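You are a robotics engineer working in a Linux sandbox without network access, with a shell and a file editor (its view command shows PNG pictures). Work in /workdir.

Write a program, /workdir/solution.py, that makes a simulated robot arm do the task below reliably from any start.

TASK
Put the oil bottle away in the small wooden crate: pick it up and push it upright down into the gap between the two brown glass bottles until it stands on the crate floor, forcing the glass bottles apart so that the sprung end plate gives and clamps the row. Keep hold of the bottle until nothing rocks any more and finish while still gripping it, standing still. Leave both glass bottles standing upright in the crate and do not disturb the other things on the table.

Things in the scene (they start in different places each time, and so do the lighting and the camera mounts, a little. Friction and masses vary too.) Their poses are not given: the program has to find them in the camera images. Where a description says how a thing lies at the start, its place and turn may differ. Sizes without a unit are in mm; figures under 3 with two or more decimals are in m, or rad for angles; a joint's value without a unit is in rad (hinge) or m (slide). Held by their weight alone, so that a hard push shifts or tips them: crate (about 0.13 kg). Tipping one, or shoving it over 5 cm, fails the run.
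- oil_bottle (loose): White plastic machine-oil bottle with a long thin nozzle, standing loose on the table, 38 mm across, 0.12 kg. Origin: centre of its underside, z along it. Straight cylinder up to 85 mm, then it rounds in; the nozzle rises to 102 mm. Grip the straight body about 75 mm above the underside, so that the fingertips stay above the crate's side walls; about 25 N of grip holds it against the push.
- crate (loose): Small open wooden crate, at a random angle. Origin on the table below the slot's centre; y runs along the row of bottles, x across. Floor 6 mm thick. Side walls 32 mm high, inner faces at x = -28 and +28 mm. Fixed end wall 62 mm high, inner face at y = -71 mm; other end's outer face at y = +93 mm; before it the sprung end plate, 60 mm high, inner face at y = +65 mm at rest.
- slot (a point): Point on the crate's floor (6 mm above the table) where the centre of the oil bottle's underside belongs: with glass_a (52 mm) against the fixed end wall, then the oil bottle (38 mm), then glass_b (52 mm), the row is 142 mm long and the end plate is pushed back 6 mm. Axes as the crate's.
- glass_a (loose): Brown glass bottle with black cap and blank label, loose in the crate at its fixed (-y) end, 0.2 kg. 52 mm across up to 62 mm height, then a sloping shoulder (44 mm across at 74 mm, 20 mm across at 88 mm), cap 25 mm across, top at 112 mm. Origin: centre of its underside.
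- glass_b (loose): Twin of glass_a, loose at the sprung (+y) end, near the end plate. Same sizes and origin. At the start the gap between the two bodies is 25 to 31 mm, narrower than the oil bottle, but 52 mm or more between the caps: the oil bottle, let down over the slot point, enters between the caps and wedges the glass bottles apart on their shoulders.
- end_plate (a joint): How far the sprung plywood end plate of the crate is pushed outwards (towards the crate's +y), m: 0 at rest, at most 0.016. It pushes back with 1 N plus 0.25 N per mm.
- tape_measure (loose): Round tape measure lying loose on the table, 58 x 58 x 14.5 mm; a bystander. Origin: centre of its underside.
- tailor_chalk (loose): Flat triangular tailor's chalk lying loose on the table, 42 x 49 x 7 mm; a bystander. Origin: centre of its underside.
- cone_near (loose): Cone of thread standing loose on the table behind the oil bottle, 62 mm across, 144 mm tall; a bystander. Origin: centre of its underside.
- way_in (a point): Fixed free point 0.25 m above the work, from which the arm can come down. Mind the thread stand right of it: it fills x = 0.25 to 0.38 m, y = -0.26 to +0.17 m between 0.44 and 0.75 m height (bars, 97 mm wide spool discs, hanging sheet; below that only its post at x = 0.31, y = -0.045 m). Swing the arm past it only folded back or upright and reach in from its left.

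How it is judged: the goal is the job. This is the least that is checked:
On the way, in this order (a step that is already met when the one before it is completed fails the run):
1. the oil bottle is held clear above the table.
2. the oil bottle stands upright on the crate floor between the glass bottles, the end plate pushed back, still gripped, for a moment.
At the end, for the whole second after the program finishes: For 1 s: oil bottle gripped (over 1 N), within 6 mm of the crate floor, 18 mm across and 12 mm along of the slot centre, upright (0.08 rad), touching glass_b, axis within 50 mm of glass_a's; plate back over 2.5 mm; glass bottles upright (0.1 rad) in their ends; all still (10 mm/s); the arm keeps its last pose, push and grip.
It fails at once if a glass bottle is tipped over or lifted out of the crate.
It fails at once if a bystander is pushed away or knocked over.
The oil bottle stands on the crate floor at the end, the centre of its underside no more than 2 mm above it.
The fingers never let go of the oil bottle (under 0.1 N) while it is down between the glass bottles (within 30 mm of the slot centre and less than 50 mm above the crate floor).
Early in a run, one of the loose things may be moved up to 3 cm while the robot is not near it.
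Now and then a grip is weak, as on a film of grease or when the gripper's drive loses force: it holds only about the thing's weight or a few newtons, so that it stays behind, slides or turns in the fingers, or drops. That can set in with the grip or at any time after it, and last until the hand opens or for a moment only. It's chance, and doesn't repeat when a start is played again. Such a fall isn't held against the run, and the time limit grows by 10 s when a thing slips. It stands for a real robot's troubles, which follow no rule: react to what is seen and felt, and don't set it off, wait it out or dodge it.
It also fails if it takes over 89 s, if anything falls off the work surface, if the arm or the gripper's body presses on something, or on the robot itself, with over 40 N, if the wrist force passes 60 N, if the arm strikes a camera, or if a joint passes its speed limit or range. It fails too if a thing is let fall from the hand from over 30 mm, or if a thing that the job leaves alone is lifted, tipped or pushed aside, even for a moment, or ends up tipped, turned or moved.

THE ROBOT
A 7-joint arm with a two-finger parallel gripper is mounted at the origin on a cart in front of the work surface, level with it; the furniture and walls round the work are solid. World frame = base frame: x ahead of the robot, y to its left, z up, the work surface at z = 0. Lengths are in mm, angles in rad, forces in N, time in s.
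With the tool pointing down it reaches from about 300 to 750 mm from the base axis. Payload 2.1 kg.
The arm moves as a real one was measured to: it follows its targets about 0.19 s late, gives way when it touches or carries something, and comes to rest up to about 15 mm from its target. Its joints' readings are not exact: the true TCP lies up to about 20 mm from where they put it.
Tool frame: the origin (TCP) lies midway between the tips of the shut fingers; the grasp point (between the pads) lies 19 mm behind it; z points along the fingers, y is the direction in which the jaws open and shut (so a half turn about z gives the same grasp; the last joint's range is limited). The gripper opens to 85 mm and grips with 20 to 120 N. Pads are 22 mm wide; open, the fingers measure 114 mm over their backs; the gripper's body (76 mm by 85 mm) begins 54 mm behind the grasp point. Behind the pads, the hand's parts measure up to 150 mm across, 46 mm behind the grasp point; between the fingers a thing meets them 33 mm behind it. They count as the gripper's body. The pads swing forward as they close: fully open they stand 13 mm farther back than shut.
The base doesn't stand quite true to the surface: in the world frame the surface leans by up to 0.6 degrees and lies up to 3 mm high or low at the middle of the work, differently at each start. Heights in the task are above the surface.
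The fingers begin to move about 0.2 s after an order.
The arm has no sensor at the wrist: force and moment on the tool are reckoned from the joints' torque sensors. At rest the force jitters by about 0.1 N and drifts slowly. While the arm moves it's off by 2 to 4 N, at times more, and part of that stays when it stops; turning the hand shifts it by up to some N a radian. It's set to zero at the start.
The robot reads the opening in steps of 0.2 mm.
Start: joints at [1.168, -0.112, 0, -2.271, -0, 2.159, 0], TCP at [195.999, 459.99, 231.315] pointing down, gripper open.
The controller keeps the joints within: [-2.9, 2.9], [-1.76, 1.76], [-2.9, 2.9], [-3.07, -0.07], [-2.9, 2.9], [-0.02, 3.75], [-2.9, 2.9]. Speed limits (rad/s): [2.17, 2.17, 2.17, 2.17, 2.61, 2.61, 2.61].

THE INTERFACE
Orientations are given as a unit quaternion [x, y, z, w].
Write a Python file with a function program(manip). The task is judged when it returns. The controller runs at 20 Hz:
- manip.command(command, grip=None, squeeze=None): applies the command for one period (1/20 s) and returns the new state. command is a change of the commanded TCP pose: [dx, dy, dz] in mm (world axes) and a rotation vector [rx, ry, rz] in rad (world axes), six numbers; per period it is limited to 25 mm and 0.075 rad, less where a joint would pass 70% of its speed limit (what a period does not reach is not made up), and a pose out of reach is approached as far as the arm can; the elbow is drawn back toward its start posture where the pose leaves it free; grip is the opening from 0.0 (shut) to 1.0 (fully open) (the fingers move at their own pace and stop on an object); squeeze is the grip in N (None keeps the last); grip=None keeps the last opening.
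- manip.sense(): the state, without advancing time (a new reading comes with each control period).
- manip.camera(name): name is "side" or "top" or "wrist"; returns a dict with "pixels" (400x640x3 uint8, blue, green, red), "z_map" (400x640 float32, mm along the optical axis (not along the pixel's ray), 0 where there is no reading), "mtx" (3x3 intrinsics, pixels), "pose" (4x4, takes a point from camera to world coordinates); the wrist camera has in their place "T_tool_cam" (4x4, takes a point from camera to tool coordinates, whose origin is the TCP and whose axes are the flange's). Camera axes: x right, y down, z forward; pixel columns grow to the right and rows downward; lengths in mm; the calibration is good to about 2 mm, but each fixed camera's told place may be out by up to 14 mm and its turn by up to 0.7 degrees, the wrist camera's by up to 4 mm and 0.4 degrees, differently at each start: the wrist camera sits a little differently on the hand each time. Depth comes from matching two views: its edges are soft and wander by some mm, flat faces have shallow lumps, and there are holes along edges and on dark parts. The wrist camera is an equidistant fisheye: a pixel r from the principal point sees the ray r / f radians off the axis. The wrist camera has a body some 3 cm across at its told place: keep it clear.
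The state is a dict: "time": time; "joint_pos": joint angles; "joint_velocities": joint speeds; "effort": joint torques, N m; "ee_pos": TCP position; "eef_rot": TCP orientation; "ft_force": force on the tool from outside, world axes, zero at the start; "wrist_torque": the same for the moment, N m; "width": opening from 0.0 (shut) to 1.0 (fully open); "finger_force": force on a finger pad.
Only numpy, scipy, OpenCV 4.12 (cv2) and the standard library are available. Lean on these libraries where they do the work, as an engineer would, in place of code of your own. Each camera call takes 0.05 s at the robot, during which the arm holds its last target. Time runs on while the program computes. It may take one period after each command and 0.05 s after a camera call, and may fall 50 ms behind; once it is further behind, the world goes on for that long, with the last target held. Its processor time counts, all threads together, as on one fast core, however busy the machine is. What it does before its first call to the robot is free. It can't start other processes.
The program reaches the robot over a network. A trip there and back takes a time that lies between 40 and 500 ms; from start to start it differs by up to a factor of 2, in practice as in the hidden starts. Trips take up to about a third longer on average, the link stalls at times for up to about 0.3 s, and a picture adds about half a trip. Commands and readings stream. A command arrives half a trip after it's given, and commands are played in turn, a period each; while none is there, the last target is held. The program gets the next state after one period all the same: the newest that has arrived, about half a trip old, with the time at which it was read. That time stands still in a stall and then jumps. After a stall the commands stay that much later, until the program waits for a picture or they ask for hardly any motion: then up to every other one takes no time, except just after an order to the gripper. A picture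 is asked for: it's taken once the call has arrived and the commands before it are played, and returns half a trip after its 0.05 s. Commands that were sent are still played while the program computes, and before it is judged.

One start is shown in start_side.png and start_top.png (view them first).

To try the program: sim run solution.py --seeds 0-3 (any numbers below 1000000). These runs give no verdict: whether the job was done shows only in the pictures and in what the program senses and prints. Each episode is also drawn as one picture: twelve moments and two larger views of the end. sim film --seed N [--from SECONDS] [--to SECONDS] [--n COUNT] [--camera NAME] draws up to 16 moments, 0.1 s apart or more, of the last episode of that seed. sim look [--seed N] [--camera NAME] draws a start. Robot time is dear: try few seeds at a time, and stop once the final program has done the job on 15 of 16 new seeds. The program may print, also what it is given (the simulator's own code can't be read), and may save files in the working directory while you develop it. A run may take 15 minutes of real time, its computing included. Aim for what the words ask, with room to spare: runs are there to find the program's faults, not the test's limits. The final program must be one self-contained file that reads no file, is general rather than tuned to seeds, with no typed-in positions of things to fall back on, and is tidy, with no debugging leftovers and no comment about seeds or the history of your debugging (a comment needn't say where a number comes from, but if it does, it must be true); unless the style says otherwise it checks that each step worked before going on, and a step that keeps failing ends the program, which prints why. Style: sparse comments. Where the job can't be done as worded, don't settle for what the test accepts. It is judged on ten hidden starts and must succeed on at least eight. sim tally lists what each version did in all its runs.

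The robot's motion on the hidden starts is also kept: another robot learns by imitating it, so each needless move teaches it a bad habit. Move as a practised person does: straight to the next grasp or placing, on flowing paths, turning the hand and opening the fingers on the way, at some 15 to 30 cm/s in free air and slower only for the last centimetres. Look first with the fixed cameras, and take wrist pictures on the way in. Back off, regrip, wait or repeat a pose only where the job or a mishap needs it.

View /workdir/start_side.png

View /workdir/start_top.png

```bash
cd /workdir; ls -la; sim --help; sim run --help; sim look --help; sim film --help; nproc; python3 -c "import cv2,scipy,numpy;print(cv2.__version__,scipy.__version__,numpy.__version__)"; python3 -c "import matplotlib"
```

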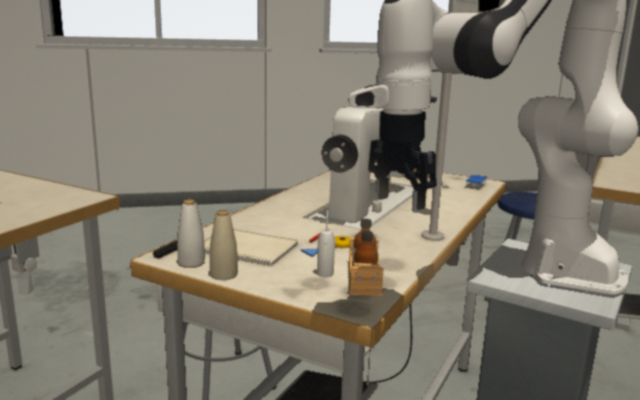

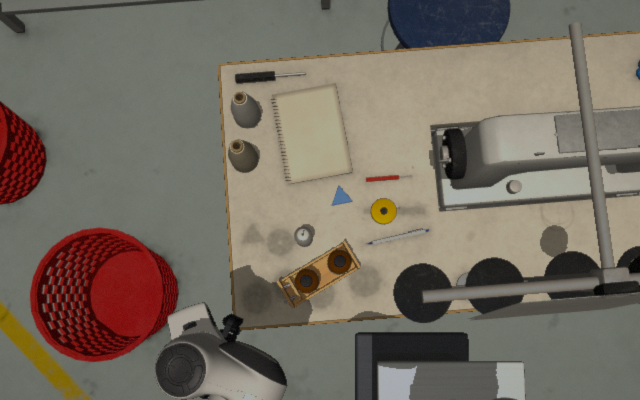

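```text
total 652
drwxr-xr-x  3 agent agent   4096 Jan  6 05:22 .
drwxr-xr-x 23 root  root    4096 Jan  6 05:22 ..
drwxr-xr-x  2 agent agent   4096 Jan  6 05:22 pics
-rw-r--r--  1 agent agent 308050 Jan  1  1970 start_side.png
-rw-r--r--  1 agent agent 343596 Jan  1  1970 start_top.png
usage: sim [-h] {run,look,film,tally} ...

positional arguments:
  {run,look,film,tally}

options:
  -h, --help            show this help message and exit
usage: sim run [-h] [--seeds SEEDS] [--film] program

positional arguments:
  program

options:
  -h, --help     show this help message and exit
  --seeds SEEDS
  --film
usage: sim look [-h] [--seed SEED] [--camera CAMERA]

options:
  -h, --help       show this help message and exit
  --seed SEED
  --camera CAMERA
usage: sim film [-h] [--seed SEED] [--from START] [--to STOP] [--n N]
                [--camera CAMERA]

options:
  -h, --help       show this help message and exit
  --seed SEED
  --from START
  --to STOP
  --n N
  --camera CAMERA
4
4.12.0 1.16.1 2.3.5
Traceback (most recent call last):
  File "<string>", line 1, in <module>
    import matplotlib
ModuleNotFoundError: No module named 'matplotlib'
```

```bash
cd /workdir; mkdir -p d; cat > cap.py <<'E'
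import numpy as np, pickle, time, os
def program(manip):
    s=manip.sense(); print(s)
    out={'s':s}
    for n in ('top','side','wrist'):
        out[n]=manip.camera(n); print(n, manip.sense()['time'])
    k=len(os.listdir('/workdir/d'))
    pickle.dump(out,open('/workdir/d/cap_%d.pkl'%int(time.time()*1000),'wb'))
    for n in ('top','side','wrist'):
        print({k:v for k,v in out[n].items() if k not in('pixels','z_map')})
E
time sim run cap.py --seeds 0-3; ls d pics
```

```text
seed 0: ran (1.91 s)
  peaks (forces smoothed over 0.04 s; joint_speed as a share of its limit): {'wrist_N': 0.07, 'joint_speed': 0.0}
  printed:
    {'time': 0.0, 'joint_pos': array([ 1.16798387e+00, -1.12677735e-01, -1.40696905e-05, -2.27004789e+00,
            7.32263506e-08,  2.15939223e+00,  2.09085383e-05]), 'joint_velocities': array([-2.91148145e-03, -1.29906528e-03, -2.72433998e-03, -5.10346999e-06,
            1.36554832e-03,  5.21704760e-03,  9.63264206e-05]), 'effort': array([ -0.06357784, -26.15422268,  -0.17683253,  22.06066874,
             0.57286642,   2.33490669,  -0.04721783]), 'ee_pos': array([196.20148917, 460.428011  , 232.21219098]), 'eef_rot': array([ 8.34277519e-01,  5.51343813e-01,  8.43020313e-04, -5.58131616e-04]), 'ft_force': array([0., 0., 0.]), 'wrist_torque': array([-0.00183341, -0.00118592, -0.00275774]), 'finger_force': 0.0, 'width': 0.9989695550351287}
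    top 0.1583
    side 0.3583
    wrist 0.5583
    {'mtx': array([[658.57446755,   0.        , 327.42911852],
           [  0.        , 658.57446755, 201.59549264],
           [  0.        ,   0.        ,   1.        ]]), 'pose': array([[-3.03122687e-03, -9.93810077e-01,  1.11051077e-01,
             3.32621343e+02],
           [-9.99986074e-01,  3.49219731e-03,  3.95670379e-03,
             2.74292908e+02],
           [-4.32002437e-03, -1.11037537e-01, -9.93806824e-01,
             1.47352161e+03],
           [ 0.00000000e+00,  0.00000000e+00,  0.00000000e+00,
             1.00000000e+00]])}
    {'mtx': array([[585.72452795,   0.        , 320.57185385],
           [  0.        , 585.72452795, 195.57898666],
           [  0.        ,   0.        ,   1.        ]]), 'pose': array([[-8.51872273e-01, -1.37692562e-01,  5.05326023e-01,
            -2.18110111e+02],
           [-5.23544005e-01,  2.50897728e-01, -8.14218647e-01,
             1.33980583e+03],
           [-1.46732996e-02, -9.58170699e-01, -2.85820934e-01,
             5.31760516e+02],
           [ 0.00000000e+00,  0.00000000e+00,  0.00000000e+00,
             1.00000000e+00]])}
    {'mtx': array([[329.34664852,   0.        , 317.87785076],
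           [  0.        , 329.34664852, 204.33193968],
           [  0.        ,   0.        ,   1.        ]]), 'T_tool_cam': array([[-5.36078803e-04,  9.57786318e-01,  2.87480576e-01,
            -7.38747410e+01],
           [-9.99999834e-01, -4.53184678e-04, -3.54892258e-04,
            -3.92457772e+00],
           [-2.09629157e-04, -2.87480719e-01,  9.57786402e-01,
            -1.42817112e+02],
           [ 0.00000000e+00,  0.00000000e+00,  0.00000000e+00,
             1.00000000e+00]])}
seed 1: ran (2.12 s)
  peaks (forces smoothed over 0.04 s; joint_speed as a share of its limit): {'wrist_N': 0.04, 'joint_speed': 0.0}
  printed:
    {'time': 0.0, 'joint_pos': array([ 1.16799847e+00, -1.12658853e-01, -2.69514733e-06, -2.27005963e+00,
            3.60709316e-06,  2.15942894e+00, -5.51235068e-06]), 'joint_velocities': array([-0.00253612, -0.00058313,  0.00287469,  0.00222574,  0.00160322,
            0.0027573 ,  0.00132326]), 'effort': array([ -0.21097384, -25.92712794,  -0.33324664,  22.14929047,
             0.58268932,   2.3572556 ,  -0.04623211]), 'ee_pos': array([196.1904188 , 460.43643334, 232.20066399]), 'eef_rot': array([ 8.34263632e-01,  5.51364820e-01,  8.45105604e-04, -5.60505606e-04]), 'ft_force': array([0., 0., 0.]), 'wrist_torque': array([ 0.00272136, -0.00622635,  0.00184213]), 'finger_force': 0.0, 'width': 0.9989695550351287}
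    top 0.2083
    side 0.4667
    wrist 0.7417
    {'mtx': array([[658.57446755,   0.        , 327.42911852],
           [  0.        , 658.57446755, 201.59549264],
           [  0.        ,   0.        ,   1.        ]]), 'pose': array([[-1.89580106e-02, -9.96679030e-01,  7.91928351e-02,
             3.34339342e+02],
           [-9.99820210e-01,  1.88687176e-02, -1.87576304e-03,
             2.75623128e+02],
           [ 3.75266444e-04, -7.92141578e-02, -9.96857551e-01,
             1.46090712e+03],
           [ 0.00000000e+00,  0.00000000e+00,  0.00000000e+00,
             1.00000000e+00]])}
    {'mtx': array([[585.72452795,   0.        , 320.57185385],
           [  0.        , 585.72452795, 195.57898666],
           [  0.        ,   0.        ,   1.        ]]), 'pose': array([[-8.62468837e-01, -1.55242266e-01,  4.81712926e-01,
            -1.95841986e+02],
           [-5.06100475e-01,  2.58653881e-01, -8.22776081e-01,
             1.34720994e+03],
           [ 3.13270516e-03, -9.53413871e-01, -3.01649097e-01,
             5.51900466e+02],
           [ 0.00000000e+00,  0.00000000e+00,  0.00000000e+00,
             1.00000000e+00]])}
    {'mtx': array([[329.34664852,   0.        , 317.87785076],
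           [  0.        , 329.34664852, 204.33193968],
           [  0.        ,   0.        ,   1.        ]]), 'T_tool_cam': array([[-5.36078803e-04,  9.57786318e-01,  2.87480576e-01,
            -7.38747888e+01],
           [-9.99999834e-01, -4.53184678e-04, -3.54892258e-04,
            -3.92556482e+00],
           [-2.09629157e-04, -2.87480719e-01,  9.57786402e-01,
            -1.42820741e+02],
           [ 0.00000000e+00,  0.00000000e+00,  0.00000000e+00,
             1.00000000e+00]])}
seed 2: ran (2.18 s)
  peaks (forces smoothed over 0.04 s; joint_speed as a share of its limit): {'wrist_N': 0.08, 'joint_speed': 0.0}
  printed:
    {'time': 0.0, 'joint_pos': array([ 1.16801398e+00, -1.12666459e-01, -3.13767036e-05, -2.27004914e+00,
           -1.08351120e-05,  2.15943708e+00,  3.43446757e-06]), 'joint_velocities': array([ 0.00175197,  0.00104061,  0.00166432, -0.0022372 ,  0.0012238 ,
            0.00043885,  0.00041434]), 'effort': array([ -0.02731383, -26.20344282,  -0.14597194,  22.0421903 ,
             0.57460472,   2.33106581,  -0.05652633]), 'ee_pos': array([196.20148846, 460.43986471, 232.20995426]), 'eef_rot': array([ 8.34267462e-01,  5.51359000e-01,  8.58475393e-04, -5.64067960e-04]), 'ft_force': array([0., 0., 0.]), 'wrist_torque': array([ 0.00068537,  0.0035756 , -0.00194741]), 'finger_force': 0.0, 'width': 0.9989695550351287}
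    top 0.2
    side 0.5083
    wrist 0.7917
    {'mtx': array([[658.57446755,   0.        , 327.42911852],
           [  0.        , 658.57446755, 201.59549264],
           [  0.        ,   0.        ,   1.        ]]), 'pose': array([[-3.05285638e-02, -9.93058768e-01,  1.13588248e-01,
             3.12899045e+02],
           [-9.99418518e-01,  3.20539219e-02,  1.16263453e-02,
             2.53084604e+02],
           [-1.51865929e-02, -1.13167263e-01, -9.93459882e-01,
             1.49681472e+03],
           [ 0.00000000e+00,  0.00000000e+00,  0.00000000e+00,
             1.00000000e+00]])}
    {'mtx': array([[585.72452795,   0.        , 320.57185385],
           [  0.        , 585.72452795, 195.57898666],
           [  0.        ,   0.        ,   1.        ]]), 'pose': array([[-8.47405492e-01, -1.25071233e-01,  5.16004959e-01,
            -1.94063117e+02],
           [-5.29757576e-01,  2.64165846e-01, -8.05961114e-01,
             1.34299416e+03],
           [-3.55083364e-02, -9.56333411e-01, -2.90113022e-01,
             5.49373680e+02],
           [ 0.00000000e+00,  0.00000000e+00,  0.00000000e+00,
             1.00000000e+00]])}
    {'mtx': array([[329.34664852,   0.        , 317.87785076],
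           [  0.        , 329.34664852, 204.33193968],
           [  0.        ,   0.        ,   1.        ]]), 'T_tool_cam': array([[-5.36078803e-04,  9.57786318e-01,  2.87480576e-01,
            -7.38712760e+01],
           [-9.99999834e-01, -4.53184678e-04, -3.54892258e-04,
            -3.92353476e+00],
           [-2.09629157e-04, -2.87480719e-01,  9.57786402e-01,
            -1.42823535e+02],
           [ 0.00000000e+00,  0.00000000e+00,  0.00000000e+00,
             1.00000000e+00]])}
seed 3: ran (2.11 s)
  peaks (forces smoothed over 0.04 s; joint_speed as a share of its limit): {'wrist_N': 0.05, 'joint_speed': 0.0}
  printed:
    {'time': 0.0, 'joint_pos': array([ 1.16798734e+00, -1.12669420e-01, -9.30142088e-05, -2.27005149e+00,
            2.16844158e-05,  2.15941945e+00,  7.48457089e-06]), 'joint_velocities': array([ 0.00026934,  0.00184893, -0.00049962, -0.00159694, -0.0001857 ,
           -0.0014787 ,  0.0001226 ]), 'effort': array([  0.2292802 , -26.18603462,   0.12930674,  22.03921688,
             0.5765712 ,   2.33642334,  -0.04749531]), 'ee_pos': array([196.23358169, 460.42005557, 232.20880591]), 'eef_rot': array([ 8.34297783e-01,  5.51313134e-01,  8.42024350e-04, -5.73518642e-04]), 'ft_force': array([0., 0., 0.]), 'wrist_torque': array([-0.00181119, -0.00251788, -0.00385027]), 'finger_force': 0.0, 'width': 0.9989695550351287}
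    top 0.2
    side 0.4667
    wrist 0.7417
    {'mtx': array([[658.57446755,   0.        , 327.42911852],
           [  0.        , 658.57446755, 201.59549264],
           [  0.        ,   0.        ,   1.        ]]), 'pose': array([[-1.21467036e-02, -9.94435415e-01,  1.04645419e-01,
             3.15069888e+02],
           [-9.99923593e-01,  1.23201554e-02,  1.01125637e-03,
             2.59257759e+02],
           [-2.29487697e-03, -1.04625140e-01, -9.94509082e-01,
             1.48716446e+03],
           [ 0.00000000e+00,  0.00000000e+00,  0.00000000e+00,
             1.00000000e+00]])}
    {'mtx': array([[585.72452795,   0.        , 320.57185385],
           [  0.        , 585.72452795, 195.57898666],
           [  0.        ,   0.        ,   1.        ]]), 'pose': array([[-8.36874524e-01, -1.70685017e-01,  5.20103506e-01,
            -2.24105635e+02],
           [-5.47015766e-01,  2.25417226e-01, -8.06201479e-01,
             1.34635089e+03],
           [ 2.03662238e-02, -9.59194297e-01, -2.82013329e-01,
             5.35673730e+02],
           [ 0.00000000e+00,  0.00000000e+00,  0.00000000e+00,
             1.00000000e+00]])}
    {'mtx': array([[329.34664852,   0.        , 317.87785076],
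           [  0.        , 329.34664852, 204.33193968],
           [  0.        ,   0.        ,   1.        ]]), 'T_tool_cam': array([[-5.36078803e-04,  9.57786318e-01,  2.87480576e-01,
            -7.38732603e+01],
           [-9.99999834e-01, -4.53184678e-04, -3.54892258e-04,
            -3.92405735e+00],
           [-2.09629157e-04, -2.87480719e-01,  9.57786402e-01,
            -1.42819603e+02],
           [ 0.00000000e+00,  0.00000000e+00,  0.00000000e+00,
             1.00000000e+00]])}
4 run
d:
cap_1799212961352.pkl
cap_1799212961356.pkl
cap_1799212961396.pkl
cap_1799212961454.pkl

pics:

real	0m7.863s
user	0m0.031s
sys	0m0.000s
```

```bash
cd /workdir; cat > v.py <<'E'
import pickle,glob,cv2,numpy as np
rows=[]
for f in sorted(glob.glob('d/cap_*')):
    o=pickle.load(open(f,'rb'))
    z=o['wrist']['z_map']
    rows.append(np.hstack([o['top']['pixels'],o['wrist']['pixels'],cv2.applyColorMap(np.clip(z/600*255,0,255).astype('u1'),cv2.COLORMAP_TURBO)]))
cv2.imwrite('v.png',np.vstack(rows))
E
python3 v.py
```

View /workdir/v.png

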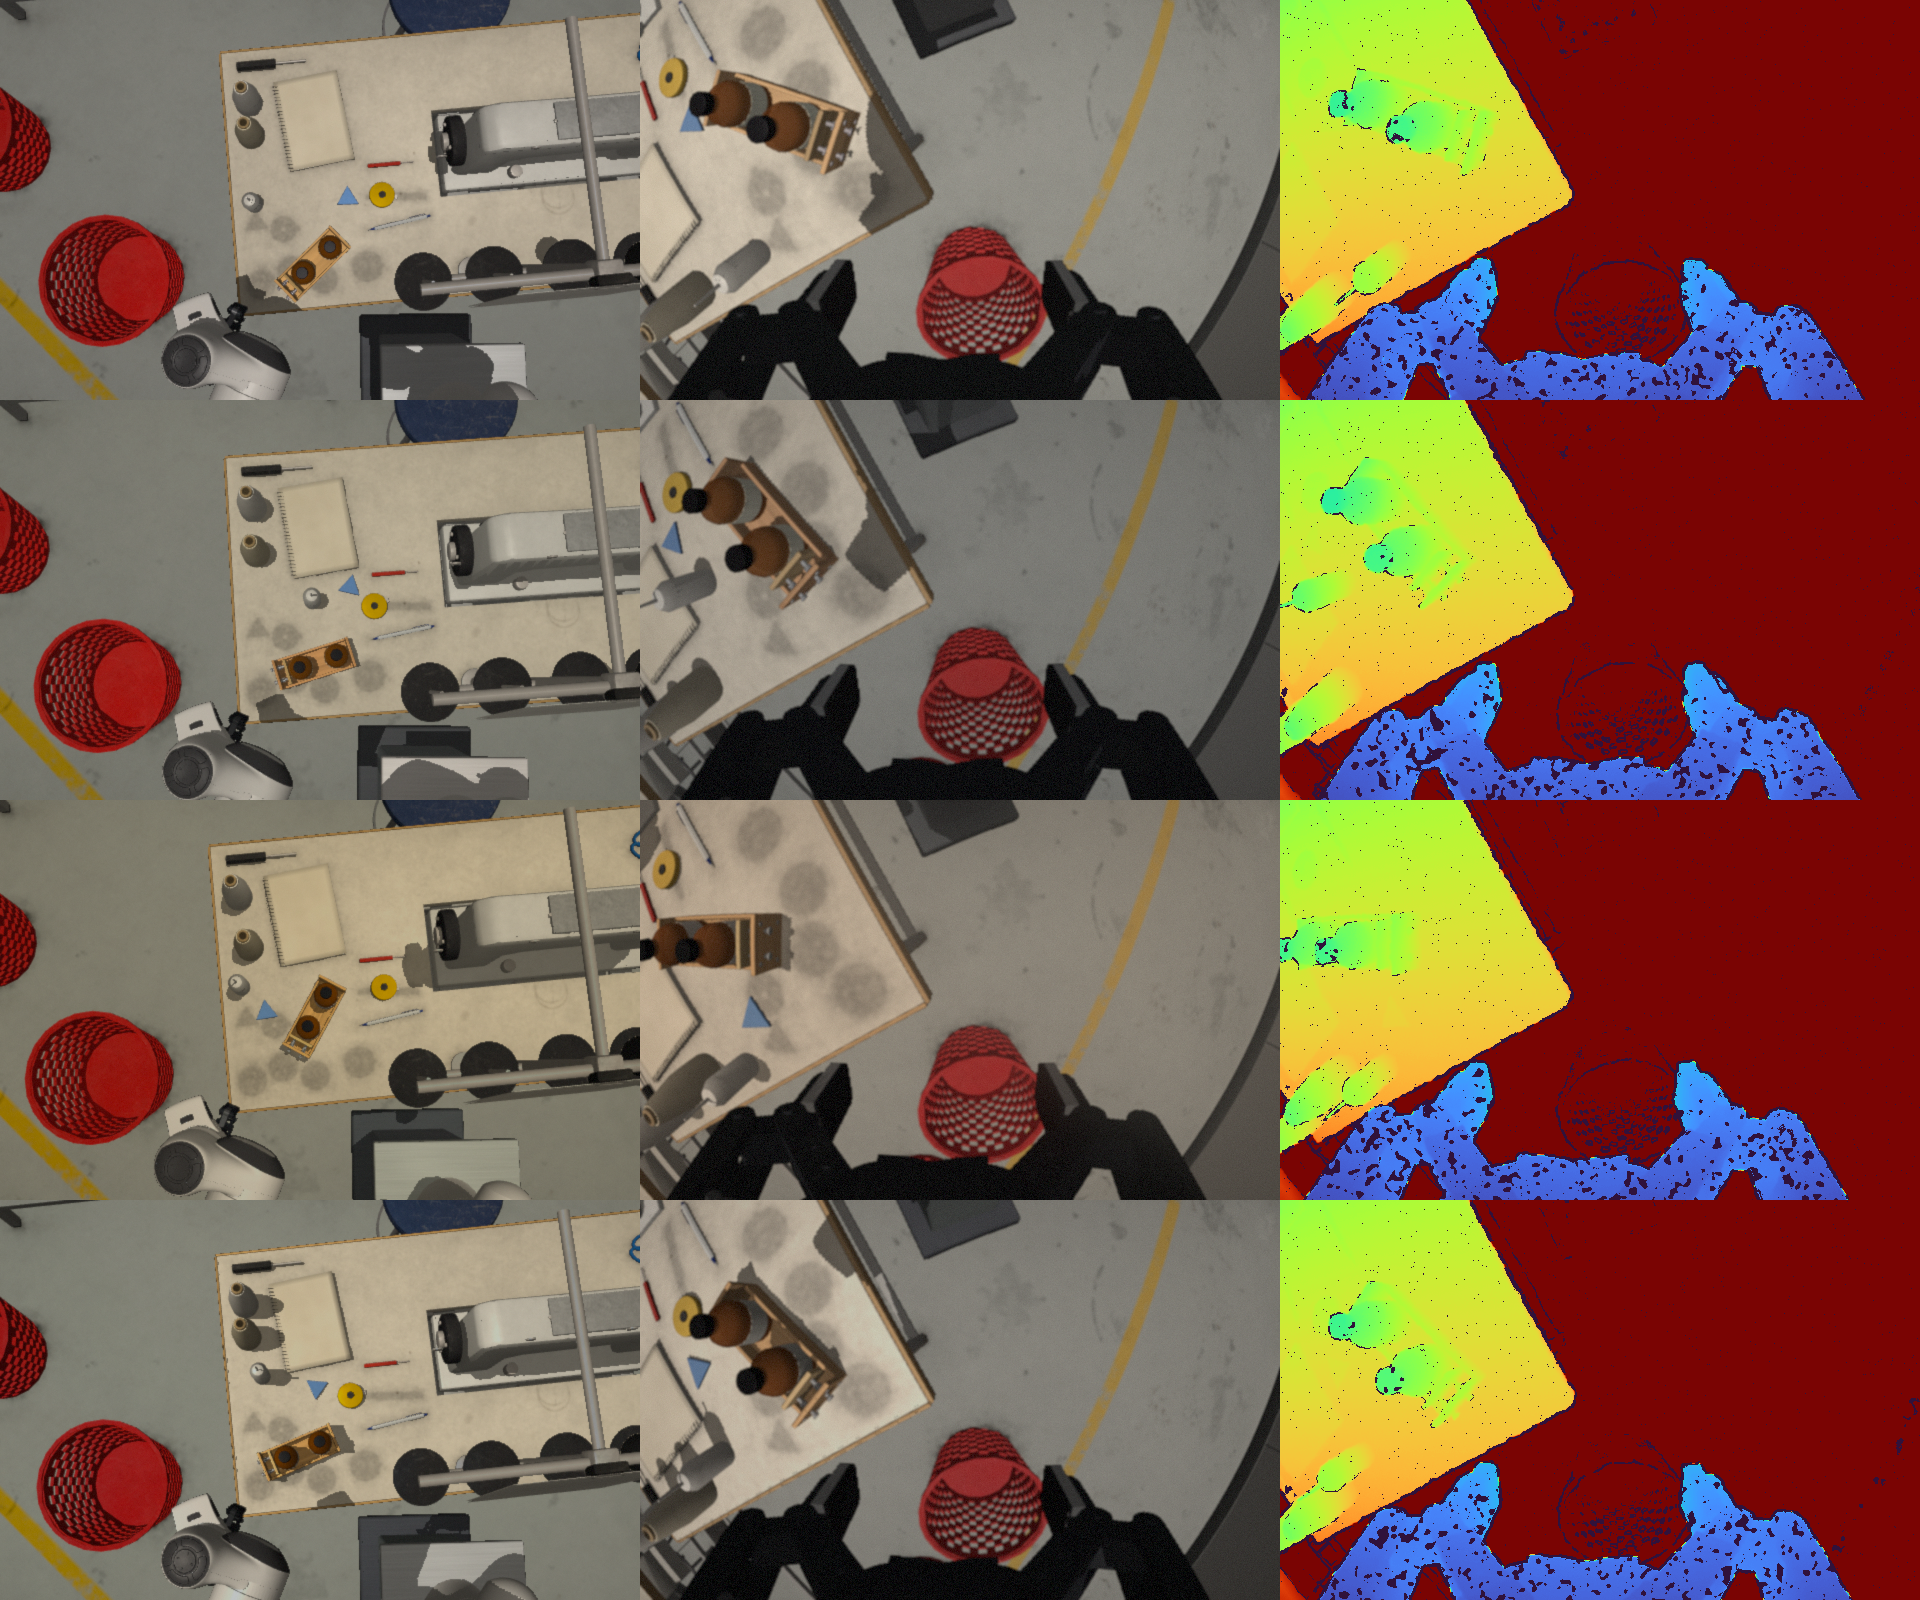

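```bash
cd /workdir; cat > hm.py <<'E'
import pickle,glob,cv2,numpy as np
from scipy.spatial.transform import Rotation as R
def cloud(im,s=None):
    K=im['mtx'];z=im['z_map'];v,u=np.mgrid[:400,:640]
    x=(u-K[0,2])/K[0,0];y=(v-K[1,2])/K[1,1]
    if 'pose' in im: T=im['pose']
    else:
        r=np.hypot(x,y)+1e-9;k=np.tan(np.minimum(r,1.45))/r;x=x*k;y=y*k
        A=np.eye(4);A[:3,:3]=R.from_quat(s['eef_rot']).as_matrix();A[:3,3]=s['ee_pos'];T=A@im['T_tool_cam']
    P=np.stack([x*z,y*z,z],-1)@T[:3,:3].T+T[:3,3]
    return P[z>0],im['pixels'][z>0]
def hmap(P,C,x0=200,x1=750,y0=0,y1=550,res=1.0,rad=1):
    m=(P[:,2]<200)&(P[:,2]>-30);P=P[m];C=C[m];o=np.argsort(P[:,2]);P=P[o];C=C[o]
    H=int((x1-x0)/res);W=int((y1-y0)/res)
    img=np.zeros((H,W,3),'u1');col=cv2.applyColorMap(np.clip((P[:,2]+10)/160*255,0,255).astype('u1')[:,None],cv2.COLORMAP_TURBO)[:,0]
    i=((x1-P[:,0])/res).astype(int);j=((y1-P[:,1])/res).astype(int)
    k=(i>=0)&(i<H-2)&(j>=0)&(j<W-2)
    for a in range(rad+1):
        for b in range(rad+1): img[i[k]+a,j[k]+b]=col[k]
    return img
if __name__=='__main__':
    rows=[]
    for f in sorted(glob.glob('d/cap_*'))[:3]:
        o=pickle.load(open(f,'rb'))
        rows.append(np.hstack([hmap(*cloud(o[n],o['s'])) for n in ('top','side','wrist')]))
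    cv2.imwrite('v.png',np.vstack(rows))
E
python3 hm.py; for s in 10 11 12; do sim look --seed $s --camera top; done; ls pics
```

View /workdir/v.png

```text
picture: /workdir/pics/look_1.png
picture: /workdir/pics/look_2.png
picture: /workdir/pics/look_3.png
look_1.png
look_2.png
look_3.png
```

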